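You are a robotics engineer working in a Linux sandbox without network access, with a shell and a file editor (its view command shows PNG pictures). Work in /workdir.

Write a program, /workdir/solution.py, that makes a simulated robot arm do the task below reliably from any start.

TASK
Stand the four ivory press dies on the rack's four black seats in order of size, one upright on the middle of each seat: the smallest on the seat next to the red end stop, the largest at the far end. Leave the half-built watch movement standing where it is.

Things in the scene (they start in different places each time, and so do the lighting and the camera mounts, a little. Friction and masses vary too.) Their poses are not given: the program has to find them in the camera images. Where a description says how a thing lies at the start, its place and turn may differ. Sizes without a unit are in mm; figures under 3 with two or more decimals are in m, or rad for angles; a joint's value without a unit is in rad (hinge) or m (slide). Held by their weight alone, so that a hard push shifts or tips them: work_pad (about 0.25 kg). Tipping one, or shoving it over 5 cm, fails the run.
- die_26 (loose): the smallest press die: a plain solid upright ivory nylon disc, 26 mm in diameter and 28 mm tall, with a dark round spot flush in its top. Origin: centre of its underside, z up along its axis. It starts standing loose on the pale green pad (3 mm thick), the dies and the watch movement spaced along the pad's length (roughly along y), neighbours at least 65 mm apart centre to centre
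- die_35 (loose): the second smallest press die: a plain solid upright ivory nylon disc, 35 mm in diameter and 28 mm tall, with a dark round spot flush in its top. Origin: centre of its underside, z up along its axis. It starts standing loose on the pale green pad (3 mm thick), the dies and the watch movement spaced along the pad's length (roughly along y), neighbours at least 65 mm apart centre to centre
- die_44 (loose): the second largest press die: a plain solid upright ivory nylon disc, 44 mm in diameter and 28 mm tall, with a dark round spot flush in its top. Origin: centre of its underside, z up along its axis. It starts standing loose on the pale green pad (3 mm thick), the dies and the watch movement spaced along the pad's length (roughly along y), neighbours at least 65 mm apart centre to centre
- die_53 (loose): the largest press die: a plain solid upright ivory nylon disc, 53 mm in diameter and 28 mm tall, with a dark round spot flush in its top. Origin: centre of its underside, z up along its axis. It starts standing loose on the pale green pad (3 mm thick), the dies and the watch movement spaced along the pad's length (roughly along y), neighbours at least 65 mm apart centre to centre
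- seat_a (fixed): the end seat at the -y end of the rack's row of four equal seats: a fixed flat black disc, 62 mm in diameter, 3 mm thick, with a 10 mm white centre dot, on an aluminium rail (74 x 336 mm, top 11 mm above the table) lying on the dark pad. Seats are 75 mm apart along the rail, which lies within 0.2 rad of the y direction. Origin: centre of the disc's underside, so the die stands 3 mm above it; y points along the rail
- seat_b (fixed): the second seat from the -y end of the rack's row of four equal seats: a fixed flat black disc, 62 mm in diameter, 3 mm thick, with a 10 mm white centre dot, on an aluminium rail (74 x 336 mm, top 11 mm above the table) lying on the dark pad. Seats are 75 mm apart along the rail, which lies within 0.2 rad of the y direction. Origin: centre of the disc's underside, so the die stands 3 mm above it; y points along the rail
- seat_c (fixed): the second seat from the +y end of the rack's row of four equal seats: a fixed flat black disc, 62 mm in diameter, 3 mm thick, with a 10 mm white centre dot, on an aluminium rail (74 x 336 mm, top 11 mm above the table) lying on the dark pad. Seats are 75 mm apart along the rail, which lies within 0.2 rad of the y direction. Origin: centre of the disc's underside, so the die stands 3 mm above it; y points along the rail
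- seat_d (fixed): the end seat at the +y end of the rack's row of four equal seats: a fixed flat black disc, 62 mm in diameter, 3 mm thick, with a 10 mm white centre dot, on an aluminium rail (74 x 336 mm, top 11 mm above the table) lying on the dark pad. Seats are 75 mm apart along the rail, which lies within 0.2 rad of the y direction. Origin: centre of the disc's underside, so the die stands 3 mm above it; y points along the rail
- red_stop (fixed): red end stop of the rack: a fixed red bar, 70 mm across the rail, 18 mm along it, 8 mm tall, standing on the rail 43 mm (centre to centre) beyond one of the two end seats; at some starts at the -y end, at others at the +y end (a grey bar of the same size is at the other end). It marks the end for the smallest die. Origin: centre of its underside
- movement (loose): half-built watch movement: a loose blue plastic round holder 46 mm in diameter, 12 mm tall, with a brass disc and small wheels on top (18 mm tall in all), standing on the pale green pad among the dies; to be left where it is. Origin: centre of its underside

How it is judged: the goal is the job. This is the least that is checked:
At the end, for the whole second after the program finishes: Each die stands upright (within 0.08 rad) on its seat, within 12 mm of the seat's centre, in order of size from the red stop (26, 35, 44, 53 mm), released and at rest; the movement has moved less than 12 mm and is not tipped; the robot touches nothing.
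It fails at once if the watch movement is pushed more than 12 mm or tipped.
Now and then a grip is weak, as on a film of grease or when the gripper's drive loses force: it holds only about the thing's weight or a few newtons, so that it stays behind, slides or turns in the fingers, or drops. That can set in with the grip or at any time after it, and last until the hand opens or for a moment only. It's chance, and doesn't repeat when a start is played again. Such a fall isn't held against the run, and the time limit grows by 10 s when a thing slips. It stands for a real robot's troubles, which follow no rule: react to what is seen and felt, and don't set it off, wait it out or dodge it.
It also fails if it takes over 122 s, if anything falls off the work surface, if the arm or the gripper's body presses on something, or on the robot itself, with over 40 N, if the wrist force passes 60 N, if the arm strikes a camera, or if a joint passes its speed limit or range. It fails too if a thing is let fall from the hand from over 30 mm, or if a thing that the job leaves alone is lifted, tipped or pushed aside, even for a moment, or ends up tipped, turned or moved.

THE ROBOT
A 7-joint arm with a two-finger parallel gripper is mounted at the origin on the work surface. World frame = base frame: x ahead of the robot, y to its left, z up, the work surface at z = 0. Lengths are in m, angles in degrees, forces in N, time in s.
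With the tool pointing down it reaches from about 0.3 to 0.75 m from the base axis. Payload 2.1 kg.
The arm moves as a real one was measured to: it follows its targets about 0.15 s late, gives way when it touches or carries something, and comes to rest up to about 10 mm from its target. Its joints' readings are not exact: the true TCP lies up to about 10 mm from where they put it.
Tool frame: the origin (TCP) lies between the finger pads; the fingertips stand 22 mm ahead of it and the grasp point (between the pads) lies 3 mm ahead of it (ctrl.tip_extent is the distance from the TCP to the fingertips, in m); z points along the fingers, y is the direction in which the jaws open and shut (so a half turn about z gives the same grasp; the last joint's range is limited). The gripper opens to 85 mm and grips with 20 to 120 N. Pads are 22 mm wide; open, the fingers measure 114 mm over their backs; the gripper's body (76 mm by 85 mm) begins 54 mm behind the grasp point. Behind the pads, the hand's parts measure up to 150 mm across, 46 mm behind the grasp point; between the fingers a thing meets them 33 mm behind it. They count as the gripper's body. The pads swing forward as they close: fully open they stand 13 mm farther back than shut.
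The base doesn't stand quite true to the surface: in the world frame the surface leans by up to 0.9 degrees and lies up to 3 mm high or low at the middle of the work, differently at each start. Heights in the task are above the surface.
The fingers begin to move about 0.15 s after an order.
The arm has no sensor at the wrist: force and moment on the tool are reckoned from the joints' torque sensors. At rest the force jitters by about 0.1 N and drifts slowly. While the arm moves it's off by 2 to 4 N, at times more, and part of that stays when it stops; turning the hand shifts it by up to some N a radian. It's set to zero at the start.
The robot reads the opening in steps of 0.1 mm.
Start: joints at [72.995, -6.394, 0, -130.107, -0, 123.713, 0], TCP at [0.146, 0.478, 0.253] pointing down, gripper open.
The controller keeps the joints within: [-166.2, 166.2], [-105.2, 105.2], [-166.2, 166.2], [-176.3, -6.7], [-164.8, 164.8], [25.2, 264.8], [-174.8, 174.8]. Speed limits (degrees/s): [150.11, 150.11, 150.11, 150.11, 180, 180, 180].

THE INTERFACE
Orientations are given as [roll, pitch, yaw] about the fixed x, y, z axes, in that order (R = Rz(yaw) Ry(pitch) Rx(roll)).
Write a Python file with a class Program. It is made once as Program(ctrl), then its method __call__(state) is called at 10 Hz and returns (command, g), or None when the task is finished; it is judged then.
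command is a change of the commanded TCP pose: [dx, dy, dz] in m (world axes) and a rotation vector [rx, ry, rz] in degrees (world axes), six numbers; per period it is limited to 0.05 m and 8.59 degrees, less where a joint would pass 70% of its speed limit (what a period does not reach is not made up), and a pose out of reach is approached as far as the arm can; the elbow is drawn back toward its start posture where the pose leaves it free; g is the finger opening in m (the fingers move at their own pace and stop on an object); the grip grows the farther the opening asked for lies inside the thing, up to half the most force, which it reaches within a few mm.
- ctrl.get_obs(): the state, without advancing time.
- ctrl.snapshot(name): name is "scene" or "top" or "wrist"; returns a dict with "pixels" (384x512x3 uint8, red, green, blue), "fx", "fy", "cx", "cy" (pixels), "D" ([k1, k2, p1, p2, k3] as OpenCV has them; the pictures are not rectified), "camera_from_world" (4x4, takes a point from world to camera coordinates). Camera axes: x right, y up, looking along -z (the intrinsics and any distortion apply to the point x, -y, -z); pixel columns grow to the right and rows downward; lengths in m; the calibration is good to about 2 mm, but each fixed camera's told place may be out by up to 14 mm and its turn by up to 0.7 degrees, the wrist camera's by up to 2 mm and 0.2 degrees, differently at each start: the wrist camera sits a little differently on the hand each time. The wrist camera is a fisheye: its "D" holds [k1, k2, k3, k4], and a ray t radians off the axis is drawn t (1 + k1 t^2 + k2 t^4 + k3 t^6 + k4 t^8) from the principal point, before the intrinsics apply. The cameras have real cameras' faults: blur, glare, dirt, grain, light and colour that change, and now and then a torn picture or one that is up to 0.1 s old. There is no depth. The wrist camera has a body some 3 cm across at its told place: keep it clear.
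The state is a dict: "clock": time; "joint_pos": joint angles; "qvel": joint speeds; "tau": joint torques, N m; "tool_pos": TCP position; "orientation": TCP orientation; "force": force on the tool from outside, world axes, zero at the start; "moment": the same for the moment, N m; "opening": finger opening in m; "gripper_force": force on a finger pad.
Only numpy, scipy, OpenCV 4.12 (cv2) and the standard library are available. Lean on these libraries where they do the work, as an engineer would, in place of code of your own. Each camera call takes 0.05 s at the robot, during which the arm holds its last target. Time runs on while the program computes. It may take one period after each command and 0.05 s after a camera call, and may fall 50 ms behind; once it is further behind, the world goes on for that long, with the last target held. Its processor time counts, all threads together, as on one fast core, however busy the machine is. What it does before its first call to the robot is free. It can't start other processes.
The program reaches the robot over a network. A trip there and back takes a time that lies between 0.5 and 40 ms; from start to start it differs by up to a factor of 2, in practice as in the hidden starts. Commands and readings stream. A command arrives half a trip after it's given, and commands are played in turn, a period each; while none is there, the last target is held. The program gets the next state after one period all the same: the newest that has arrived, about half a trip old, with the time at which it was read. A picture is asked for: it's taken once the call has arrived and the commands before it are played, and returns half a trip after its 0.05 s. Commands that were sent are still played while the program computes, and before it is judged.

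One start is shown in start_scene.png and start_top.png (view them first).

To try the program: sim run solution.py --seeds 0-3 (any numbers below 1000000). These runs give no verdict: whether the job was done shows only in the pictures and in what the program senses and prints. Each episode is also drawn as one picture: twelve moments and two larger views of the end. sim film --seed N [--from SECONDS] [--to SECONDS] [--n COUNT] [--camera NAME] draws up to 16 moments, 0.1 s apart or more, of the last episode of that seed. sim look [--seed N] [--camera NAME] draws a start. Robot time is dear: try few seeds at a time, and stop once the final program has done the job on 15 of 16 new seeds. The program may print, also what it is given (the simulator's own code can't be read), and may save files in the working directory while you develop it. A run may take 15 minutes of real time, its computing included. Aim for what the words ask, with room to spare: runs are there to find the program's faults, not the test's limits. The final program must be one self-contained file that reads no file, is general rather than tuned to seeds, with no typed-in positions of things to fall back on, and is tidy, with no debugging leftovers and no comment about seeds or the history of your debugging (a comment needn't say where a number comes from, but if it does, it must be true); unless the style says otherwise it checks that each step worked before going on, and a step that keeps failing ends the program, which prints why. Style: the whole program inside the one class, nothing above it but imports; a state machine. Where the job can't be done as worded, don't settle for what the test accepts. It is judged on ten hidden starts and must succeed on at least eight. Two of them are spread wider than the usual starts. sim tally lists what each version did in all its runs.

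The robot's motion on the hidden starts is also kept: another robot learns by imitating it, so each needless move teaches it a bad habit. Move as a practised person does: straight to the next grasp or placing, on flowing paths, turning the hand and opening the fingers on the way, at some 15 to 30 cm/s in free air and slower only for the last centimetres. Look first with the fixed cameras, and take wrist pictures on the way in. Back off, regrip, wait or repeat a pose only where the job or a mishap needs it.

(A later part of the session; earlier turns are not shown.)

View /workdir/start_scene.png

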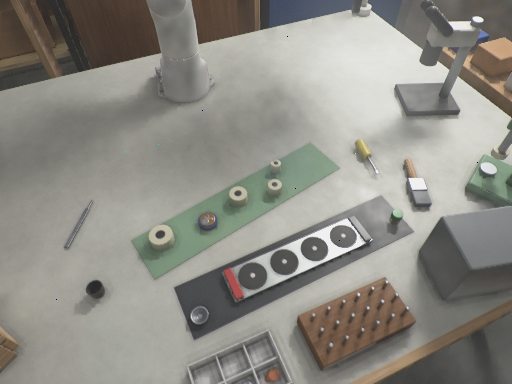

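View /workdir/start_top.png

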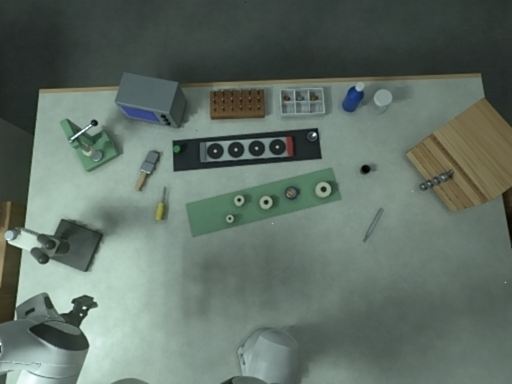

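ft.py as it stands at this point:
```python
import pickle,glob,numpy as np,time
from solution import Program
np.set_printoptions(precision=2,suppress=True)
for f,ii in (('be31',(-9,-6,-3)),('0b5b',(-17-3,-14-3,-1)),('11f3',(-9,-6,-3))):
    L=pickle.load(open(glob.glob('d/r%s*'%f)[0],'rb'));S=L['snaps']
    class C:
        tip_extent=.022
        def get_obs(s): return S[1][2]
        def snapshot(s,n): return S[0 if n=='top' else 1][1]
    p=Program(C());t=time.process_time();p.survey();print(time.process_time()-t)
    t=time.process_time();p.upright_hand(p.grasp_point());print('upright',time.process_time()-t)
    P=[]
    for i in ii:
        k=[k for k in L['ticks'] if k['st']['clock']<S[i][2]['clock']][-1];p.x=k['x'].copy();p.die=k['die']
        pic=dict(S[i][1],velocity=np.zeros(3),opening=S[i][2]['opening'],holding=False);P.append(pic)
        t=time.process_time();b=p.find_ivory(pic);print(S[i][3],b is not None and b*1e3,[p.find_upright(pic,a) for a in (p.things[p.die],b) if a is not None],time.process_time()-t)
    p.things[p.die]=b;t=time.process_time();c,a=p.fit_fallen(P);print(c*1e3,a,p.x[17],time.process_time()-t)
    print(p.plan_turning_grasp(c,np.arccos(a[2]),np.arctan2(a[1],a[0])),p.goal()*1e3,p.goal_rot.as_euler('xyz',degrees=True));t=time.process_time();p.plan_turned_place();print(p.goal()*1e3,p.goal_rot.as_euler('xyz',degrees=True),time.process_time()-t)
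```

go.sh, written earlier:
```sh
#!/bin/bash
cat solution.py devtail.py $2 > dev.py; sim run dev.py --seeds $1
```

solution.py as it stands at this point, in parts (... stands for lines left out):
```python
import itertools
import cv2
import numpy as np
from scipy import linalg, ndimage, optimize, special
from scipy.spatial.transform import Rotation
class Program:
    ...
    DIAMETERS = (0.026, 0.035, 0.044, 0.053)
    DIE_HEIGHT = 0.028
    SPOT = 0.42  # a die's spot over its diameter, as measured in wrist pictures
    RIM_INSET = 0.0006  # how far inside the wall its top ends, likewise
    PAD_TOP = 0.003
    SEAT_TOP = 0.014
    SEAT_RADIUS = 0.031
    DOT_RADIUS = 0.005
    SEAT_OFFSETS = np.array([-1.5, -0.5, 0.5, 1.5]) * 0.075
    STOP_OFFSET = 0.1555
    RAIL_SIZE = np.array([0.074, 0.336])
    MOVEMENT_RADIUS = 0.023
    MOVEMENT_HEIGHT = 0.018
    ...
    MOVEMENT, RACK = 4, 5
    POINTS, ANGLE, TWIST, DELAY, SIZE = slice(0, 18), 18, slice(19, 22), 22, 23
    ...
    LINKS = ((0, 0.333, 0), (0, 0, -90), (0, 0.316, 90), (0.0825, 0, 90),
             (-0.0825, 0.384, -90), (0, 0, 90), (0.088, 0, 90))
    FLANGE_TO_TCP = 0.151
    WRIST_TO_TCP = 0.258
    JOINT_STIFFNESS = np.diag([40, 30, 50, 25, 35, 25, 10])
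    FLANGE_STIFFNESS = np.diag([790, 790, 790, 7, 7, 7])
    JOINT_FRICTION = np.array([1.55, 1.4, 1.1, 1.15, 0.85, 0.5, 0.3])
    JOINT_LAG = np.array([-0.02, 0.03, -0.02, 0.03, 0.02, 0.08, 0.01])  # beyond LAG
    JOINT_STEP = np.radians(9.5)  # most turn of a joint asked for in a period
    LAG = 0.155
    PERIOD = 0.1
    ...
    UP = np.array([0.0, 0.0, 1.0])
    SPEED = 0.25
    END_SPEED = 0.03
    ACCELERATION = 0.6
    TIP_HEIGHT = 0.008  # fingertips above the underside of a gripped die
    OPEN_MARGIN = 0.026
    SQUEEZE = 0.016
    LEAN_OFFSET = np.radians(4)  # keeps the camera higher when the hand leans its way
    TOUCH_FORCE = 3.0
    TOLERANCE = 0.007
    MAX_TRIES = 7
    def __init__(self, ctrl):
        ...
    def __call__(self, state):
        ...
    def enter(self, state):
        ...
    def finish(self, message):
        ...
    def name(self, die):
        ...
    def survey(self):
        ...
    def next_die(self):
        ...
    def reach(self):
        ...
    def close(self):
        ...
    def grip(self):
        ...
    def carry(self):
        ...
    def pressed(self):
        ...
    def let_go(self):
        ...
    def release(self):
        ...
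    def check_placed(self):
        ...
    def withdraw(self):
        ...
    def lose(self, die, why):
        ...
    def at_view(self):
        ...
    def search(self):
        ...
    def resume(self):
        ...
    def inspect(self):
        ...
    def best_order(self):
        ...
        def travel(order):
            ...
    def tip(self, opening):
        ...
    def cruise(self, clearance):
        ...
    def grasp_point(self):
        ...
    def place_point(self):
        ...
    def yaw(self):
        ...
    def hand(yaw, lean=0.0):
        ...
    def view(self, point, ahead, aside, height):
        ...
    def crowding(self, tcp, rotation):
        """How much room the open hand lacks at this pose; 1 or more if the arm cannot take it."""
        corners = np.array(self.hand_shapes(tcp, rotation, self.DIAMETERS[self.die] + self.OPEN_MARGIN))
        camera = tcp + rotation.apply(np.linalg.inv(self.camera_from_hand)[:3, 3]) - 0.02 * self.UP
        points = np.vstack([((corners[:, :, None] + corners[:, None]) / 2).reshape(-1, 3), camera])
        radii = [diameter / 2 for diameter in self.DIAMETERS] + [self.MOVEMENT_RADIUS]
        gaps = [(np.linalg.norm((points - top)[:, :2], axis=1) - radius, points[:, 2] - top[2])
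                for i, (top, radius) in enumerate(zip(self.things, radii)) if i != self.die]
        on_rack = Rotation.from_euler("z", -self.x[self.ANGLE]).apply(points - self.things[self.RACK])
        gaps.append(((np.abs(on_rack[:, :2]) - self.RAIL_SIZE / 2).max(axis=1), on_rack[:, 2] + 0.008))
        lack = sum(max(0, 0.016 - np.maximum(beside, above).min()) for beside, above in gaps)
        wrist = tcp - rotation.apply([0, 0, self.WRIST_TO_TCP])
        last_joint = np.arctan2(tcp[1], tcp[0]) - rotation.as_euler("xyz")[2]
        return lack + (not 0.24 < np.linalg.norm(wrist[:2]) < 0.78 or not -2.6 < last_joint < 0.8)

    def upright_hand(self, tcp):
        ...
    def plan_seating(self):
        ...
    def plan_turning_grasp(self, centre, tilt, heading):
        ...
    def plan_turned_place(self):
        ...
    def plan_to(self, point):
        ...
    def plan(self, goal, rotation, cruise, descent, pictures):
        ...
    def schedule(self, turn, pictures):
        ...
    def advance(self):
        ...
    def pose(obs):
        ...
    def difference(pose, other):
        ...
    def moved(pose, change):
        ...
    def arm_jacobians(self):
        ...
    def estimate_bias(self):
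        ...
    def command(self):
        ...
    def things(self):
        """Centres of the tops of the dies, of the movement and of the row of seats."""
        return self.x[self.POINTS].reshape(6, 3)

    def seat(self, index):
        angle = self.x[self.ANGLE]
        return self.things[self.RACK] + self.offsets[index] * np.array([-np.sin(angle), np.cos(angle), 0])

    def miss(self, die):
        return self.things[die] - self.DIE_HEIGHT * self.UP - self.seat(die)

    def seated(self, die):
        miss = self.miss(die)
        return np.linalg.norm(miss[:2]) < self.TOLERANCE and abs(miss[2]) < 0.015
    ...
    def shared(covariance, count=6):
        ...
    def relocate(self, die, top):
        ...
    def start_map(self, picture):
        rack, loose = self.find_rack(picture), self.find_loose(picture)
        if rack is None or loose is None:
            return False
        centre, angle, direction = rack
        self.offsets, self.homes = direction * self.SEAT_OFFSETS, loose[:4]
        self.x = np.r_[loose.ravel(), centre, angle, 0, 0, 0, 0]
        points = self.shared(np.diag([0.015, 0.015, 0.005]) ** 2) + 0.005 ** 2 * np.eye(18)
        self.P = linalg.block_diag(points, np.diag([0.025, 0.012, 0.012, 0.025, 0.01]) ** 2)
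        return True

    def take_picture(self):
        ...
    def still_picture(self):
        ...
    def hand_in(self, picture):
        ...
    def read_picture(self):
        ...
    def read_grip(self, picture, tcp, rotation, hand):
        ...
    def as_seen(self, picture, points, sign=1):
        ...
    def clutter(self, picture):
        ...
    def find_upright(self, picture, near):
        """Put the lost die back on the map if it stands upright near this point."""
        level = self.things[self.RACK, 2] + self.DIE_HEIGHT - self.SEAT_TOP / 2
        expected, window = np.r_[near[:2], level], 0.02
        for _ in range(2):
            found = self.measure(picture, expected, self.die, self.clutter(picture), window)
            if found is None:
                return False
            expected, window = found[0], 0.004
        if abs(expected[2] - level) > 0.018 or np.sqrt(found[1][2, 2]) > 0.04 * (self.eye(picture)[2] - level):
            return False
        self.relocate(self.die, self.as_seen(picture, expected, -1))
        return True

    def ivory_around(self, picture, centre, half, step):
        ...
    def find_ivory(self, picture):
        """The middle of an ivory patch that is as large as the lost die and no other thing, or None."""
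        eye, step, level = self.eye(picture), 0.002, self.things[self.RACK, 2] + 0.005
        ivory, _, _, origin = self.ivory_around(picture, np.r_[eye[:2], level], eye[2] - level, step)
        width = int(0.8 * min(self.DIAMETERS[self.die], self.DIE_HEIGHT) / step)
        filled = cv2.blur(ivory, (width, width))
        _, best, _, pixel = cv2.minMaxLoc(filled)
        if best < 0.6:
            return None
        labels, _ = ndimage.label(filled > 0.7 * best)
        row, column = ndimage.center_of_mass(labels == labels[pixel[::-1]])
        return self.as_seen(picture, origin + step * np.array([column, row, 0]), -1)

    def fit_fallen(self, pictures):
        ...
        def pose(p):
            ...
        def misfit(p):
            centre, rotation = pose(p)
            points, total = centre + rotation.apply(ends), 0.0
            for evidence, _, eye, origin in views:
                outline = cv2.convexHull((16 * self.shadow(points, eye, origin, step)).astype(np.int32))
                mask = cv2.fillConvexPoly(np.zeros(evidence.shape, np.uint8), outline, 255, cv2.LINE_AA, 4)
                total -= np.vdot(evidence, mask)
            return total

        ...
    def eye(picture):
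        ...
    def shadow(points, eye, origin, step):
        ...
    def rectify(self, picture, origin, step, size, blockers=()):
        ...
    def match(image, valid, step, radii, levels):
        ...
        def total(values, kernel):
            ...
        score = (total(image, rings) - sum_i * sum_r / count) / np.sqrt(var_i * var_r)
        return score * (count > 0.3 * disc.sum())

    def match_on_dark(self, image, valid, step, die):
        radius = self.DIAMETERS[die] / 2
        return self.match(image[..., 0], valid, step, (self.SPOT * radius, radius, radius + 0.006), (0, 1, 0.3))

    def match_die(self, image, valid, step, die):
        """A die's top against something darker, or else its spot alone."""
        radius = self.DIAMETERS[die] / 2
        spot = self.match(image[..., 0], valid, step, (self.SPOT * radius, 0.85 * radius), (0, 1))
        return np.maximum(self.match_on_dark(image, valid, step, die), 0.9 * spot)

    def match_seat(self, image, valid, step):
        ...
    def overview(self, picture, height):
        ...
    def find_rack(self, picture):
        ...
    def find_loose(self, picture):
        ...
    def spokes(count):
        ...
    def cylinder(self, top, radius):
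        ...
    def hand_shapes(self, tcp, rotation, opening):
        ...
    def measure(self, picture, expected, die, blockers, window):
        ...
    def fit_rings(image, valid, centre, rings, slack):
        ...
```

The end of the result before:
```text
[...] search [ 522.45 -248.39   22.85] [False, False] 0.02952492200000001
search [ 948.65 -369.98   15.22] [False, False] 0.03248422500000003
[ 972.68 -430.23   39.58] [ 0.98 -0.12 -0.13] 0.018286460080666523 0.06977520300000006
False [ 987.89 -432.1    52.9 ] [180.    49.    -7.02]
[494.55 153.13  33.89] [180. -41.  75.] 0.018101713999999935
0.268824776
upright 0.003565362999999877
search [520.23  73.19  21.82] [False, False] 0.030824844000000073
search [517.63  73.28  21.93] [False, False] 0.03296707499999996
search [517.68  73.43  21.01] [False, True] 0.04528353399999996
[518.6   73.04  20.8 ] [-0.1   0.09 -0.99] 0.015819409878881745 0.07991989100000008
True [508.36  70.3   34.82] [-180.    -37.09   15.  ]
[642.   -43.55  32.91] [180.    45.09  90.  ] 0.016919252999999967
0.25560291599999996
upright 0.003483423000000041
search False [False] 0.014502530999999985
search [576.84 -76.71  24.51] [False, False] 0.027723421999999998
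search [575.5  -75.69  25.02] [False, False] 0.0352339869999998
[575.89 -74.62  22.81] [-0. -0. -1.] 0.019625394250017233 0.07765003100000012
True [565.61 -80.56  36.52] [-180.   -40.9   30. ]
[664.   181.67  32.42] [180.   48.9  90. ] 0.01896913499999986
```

```bash
cd /workdir; python3 - <<'E'
s=open('solution.py').read()
def rep(a,b):
    global s
    assert s.count(a)==1,(s.count(a),a)
    s=s.replace(a,b)
rep('''        radius = self.DIAMETERS[die] / 2
        spot = self.match(image[..., 0], valid, step, (self.SPOT * radius, 0.85 * radius), (0, 1))
        return np.maximum(self.match_on_dark(image, valid, step, die), 0.9 * spot)
''','''        return np.maximum(self.match_on_dark(image, valid, step, die), 0.9 * self.match_spot(image, valid, step, die))
''')
rep("    def match_die(self",'''    def match_spot(self, image, valid, step, die):
        radius = self.DIAMETERS[die] / 2
        return self.match(image[..., 0], valid, step, (self.SPOT * radius, 0.85 * radius), (0, 1))

    def match_die(self''')
rep('''            return False
        self.relocate(self.die, self.as_seen''','''            return False
        patch = self.rectify(picture, expected - [0.03, 0.03, 0], 0.001, (61, 61))
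        if self.match_spot(*patch, 0.001, self.die)[30, 30] < 0.7:
            return False
        self.relocate(self.die, self.as_seen''')
rep('''        filled = cv2.blur(ivory, (width, width))
''','''        rows, columns = np.indices(ivory.shape) * step
        reach = np.hypot(origin[0] + columns, origin[1] + rows)
        filled = cv2.blur(ivory, (width, width)) * (reach > 0.3) * (reach < 0.76)
''')
rep('''            points, total = centre + rotation.apply(ends), 0.0
''','''            points = centre + rotation.apply(ends)
            total = 5 * 255 * ((points[:, 2].min() - self.surface(centre)) / step) ** 2
''')
rep("    def miss(self",'''    def beside_rail(self, points):
        """How far points lie outside the rail's outline."""
        on_rack = Rotation.from_euler("z", -self.x[self.ANGLE]).apply(points - self.things[self.RACK])
        return (np.abs(on_rack[..., :2]) - self.RAIL_SIZE / 2).max(axis=-1)

    def surface(self, point):
        """About how high the rack, or else the table with its pads, is under a point."""
        return self.things[self.RACK, 2] + self.PAD_TOP / 2 - (
            self.PAD_TOP if self.beside_rail(point) < 0 else self.SEAT_TOP)

    def miss(self''')
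rep('''        on_rack = Rotation.from_euler("z", -self.x[self.ANGLE]).apply(points - self.things[self.RACK])
        gaps.append(((np.abs(on_rack[:, :2]) - self.RAIL_SIZE / 2).max(axis=1), on_rack[:, 2] + 0.008))
''','''        gaps.append((self.beside_rail(points), points[:, 2] - self.things[self.RACK, 2] + 0.008))
''')
open('solution.py','w').write(s)
E
OMP_NUM_THREADS=1 python3 ft.py; ./go.sh 30-32 fault.py
```

```text
0.28073171599999996
upright 0.0036200029999999828
search [ 523.88 -246.34   22.9 ] [False, False] 0.030463903000000014
search [ 522.45 -248.39   22.85] [False, False] 0.03181007499999999
search [ 617.09 -345.23   17.9 ] [False, False] 0.03592532799999992
[ 615.18 -347.58   22.27] [-0.33  0.21  0.92] 0.018286460080666523 0.10746288200000009
True [ 613.57 -346.55   37.02] [-180.     -7.41  -32.6 ]
[499.02 169.82  31.34] [180.    15.41  75.  ] 0.017790482999999968
0.27140678800000007
upright 0.003514792999999905
search [520.23  73.19  21.82] [False, False] 0.0349278959999999
search [517.63  73.28  21.93] [False, False] 0.03958736000000007
search [517.68  73.43  21.01] [False, False] 0.055600071999999834
[518.94  73.33  20.32] [-0.08  0.11 -0.99] 0.015819409878881745 0.10833289299999982
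True [508.72  70.59  34.34] [-180.    -37.06   15.  ]
[642.   -43.56  32.91] [180.    45.06  90.  ] 0.01793046399999998
0.276038083
upright 0.0036964130000001205
search False [False] 0.01576421199999989
search [576.84 -76.71  24.51] [False, False] 0.03071598299999989
search [575.5  -75.69  25.02] [False, False] 0.03422612600000008
[575.64 -75.32  22.81] [ 0.04  0.13 -0.99] 0.019625394250017233 0.1079046130000001
True [566.46 -80.62  36.83] [-180.   -37.1   30. ]
[664.   180.45  32.91] [180.   45.1  90. ] 0.017932974000000046
seed 30: ran (11.84 s, 0.37 s of it while the program computed)
  peaks (forces smoothed over 0.04 s; joint_speed as a share of its limit): {'wrist_N': 8.12, 'joint_speed': 0.43}
  printed:
    
      INJECT t=4.4 die 1 progress 0.26
    t=4.9 The 35 mm die slipped from the fingers; looking for it.
       fallen [608.7  93.9  23.1] [ 0.7   0.71 -0.  ] rack z 22.2
    Stopped: the 35 mm die has fallen over where the hand cannot turn it.
    LOG /workdir/d/r9f99b22d.pkl twist [-0.21 -0.39  1.21] delay -0.001
seed 31: ran (68.41 s, 0.55 s of it while the program computed)
  peaks (forces smoothed over 0.04 s; joint_speed as a share of its limit): {'wrist_N': 10.96, 'joint_speed': 0.7}
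  printed:
    
      INJECT t=5.3 die 2 progress 0.28
    t=5.9 The 44 mm die slipped from the fingers; looking for it.
       touch e [ 1.4 -0.4  2.2] ih [ 0.8 -3.1  2.1] F 5.9 minG 61 t=11.6 die 2 miss [ 1.5 -1.1  1.5] checks 1
    
      INJECT t=13.9 die 3 progress 0.19
    t=14.4 The 53 mm die slipped from the fingers; looking for it.
       touch e [0.9 0.2 0.5] ih [ 0.8 -3.4 -0.4] F 12.6 minG 64 t=20.1 die 3 miss [ 1.2 -0.1 -0.7] checks 1
    
      INJECT t=23.6 die 1 progress 0.81
    t=24.2 The 35 mm die slipped from the fingers; looking for it.
       fallen [516.2  82.8  19.1] [-0.11 -0.03 -0.99] rack z 17.2
       touch e [-1.9 11.6  2.6] ih [ 0.  -3.2 17.7] F 3.4 minG 60 t=36.2 The 35 mm die has been turned; looking for it.
       fallen [621.4 -51.7  26.5] [-0.76 -0.64 -0.07] rack z 17.2
       touch e [ 0.9 18.6 -2.9] ih [ 0.  -3.2 18.2] F 3.4 minG 60 t=48.9 The 35 mm die has been turned; looking for it.
    t=53.4 The 35 mm die was not gripped firmly; looking for it.
    t=57.9 The 35 mm die was not gripped firmly; looking for it.
    t=62.4 The 35 mm die was not gripped firmly; looking for it.
    t=67.0 Stopped after 7 tries: the 35 mm die was not gripped firmly.
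    LOG /workdir/d/r85fe301c.pkl twist [-0.76 -0.46  1.63] delay 0.002
seed 32: ran (80.86 s, 0.68 s of it while the program computed)
  peaks (forces smoothed over 0.04 s; joint_speed as a share of its limit): {'wrist_N': 9.12, 'joint_speed': 0.55}
  printed:
    
      INJECT t=5.7 die 1 progress 0.75
    t=6.3 The 35 mm die slipped from the fingers; looking for it.
       fallen [631.3 -74.8  26. ] [-0.15 -0.01 -0.99] rack z 19.8
       touch e [ 0.7 -0.8 -0.3] ih [ 0.  -1.2 17.5] F 3.9 minG 59 t=17.9 The 35 mm die has been turned; looking for it.
       fallen [666.6 127.7  29. ] [-0.02 -0.99  0.12] rack z 19.8
       touch e [ 2.6 -0.3  2.5] ih [ 0.  -1.2 17.6] F 4.1 minG 59 t=28.8 The 35 mm die has been turned; looking for it.
       touch e [-0.4 -0.3 -0.8] ih [ 0.1 -1.7  2.1] F 3.4 minG 60 t=36.1 die 1 miss [ 0.3 -0.9  0. ] checks 1
    
      INJECT t=38.7 die 3 progress 0.56
    t=39.2 The 53 mm die slipped from the fingers; looking for it.
       touch e [ 0.4  0.7 -0.1] ih [ 1.7 -1.7 -1.7] F 4.3 minG 62 t=46.8 die 3 miss [ 0.5 -0.8 -0.3] checks 1
    
      INJECT t=49.6 die 0 progress 0.48
    t=50.1 The 26 mm die slipped from the fingers; looking for it.
       fallen [ 574.5 -131.8   18.1] [ 0.56 -0.83  0.  ] rack z 18.7
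       touch e [-1.5 -0.6  2.5] ih [ 0.  -1.7 20.3] F 5.0 minG 58 t=61.7 The 26 mm die has been turned; looking for it.
       touch e [-0.2  0.3 -0.3] ih [ 0.3 -1.9  1.9] F 5.2 minG 59 t=69.0 die 0 miss [ 0.7 -0.6  1. ] checks 1
    
      INJECT t=71.8 die 2 progress 0.74
    t=72.4 The 44 mm die slipped from the fingers; looking for it.
       touch e [1.3 0.9 1.4] ih [ 1.4 -1.3  1. ] F 3.5 minG 61 t=79.2 die 2 miss [1.4 1.3 0.3] checks 1
    All four dies stand on their seats.
    LOG /workdir/d/r61e976a4.pkl twist [-1.17 -0.42  1.39] delay 0.002
seed 30 drawn, picture: /workdir/pics/film_21_30.png
seed 31 drawn, picture: /workdir/pics/film_21_31.png
seed 32 drawn, picture: /workdir/pics/film_21_32.png
3 run
```

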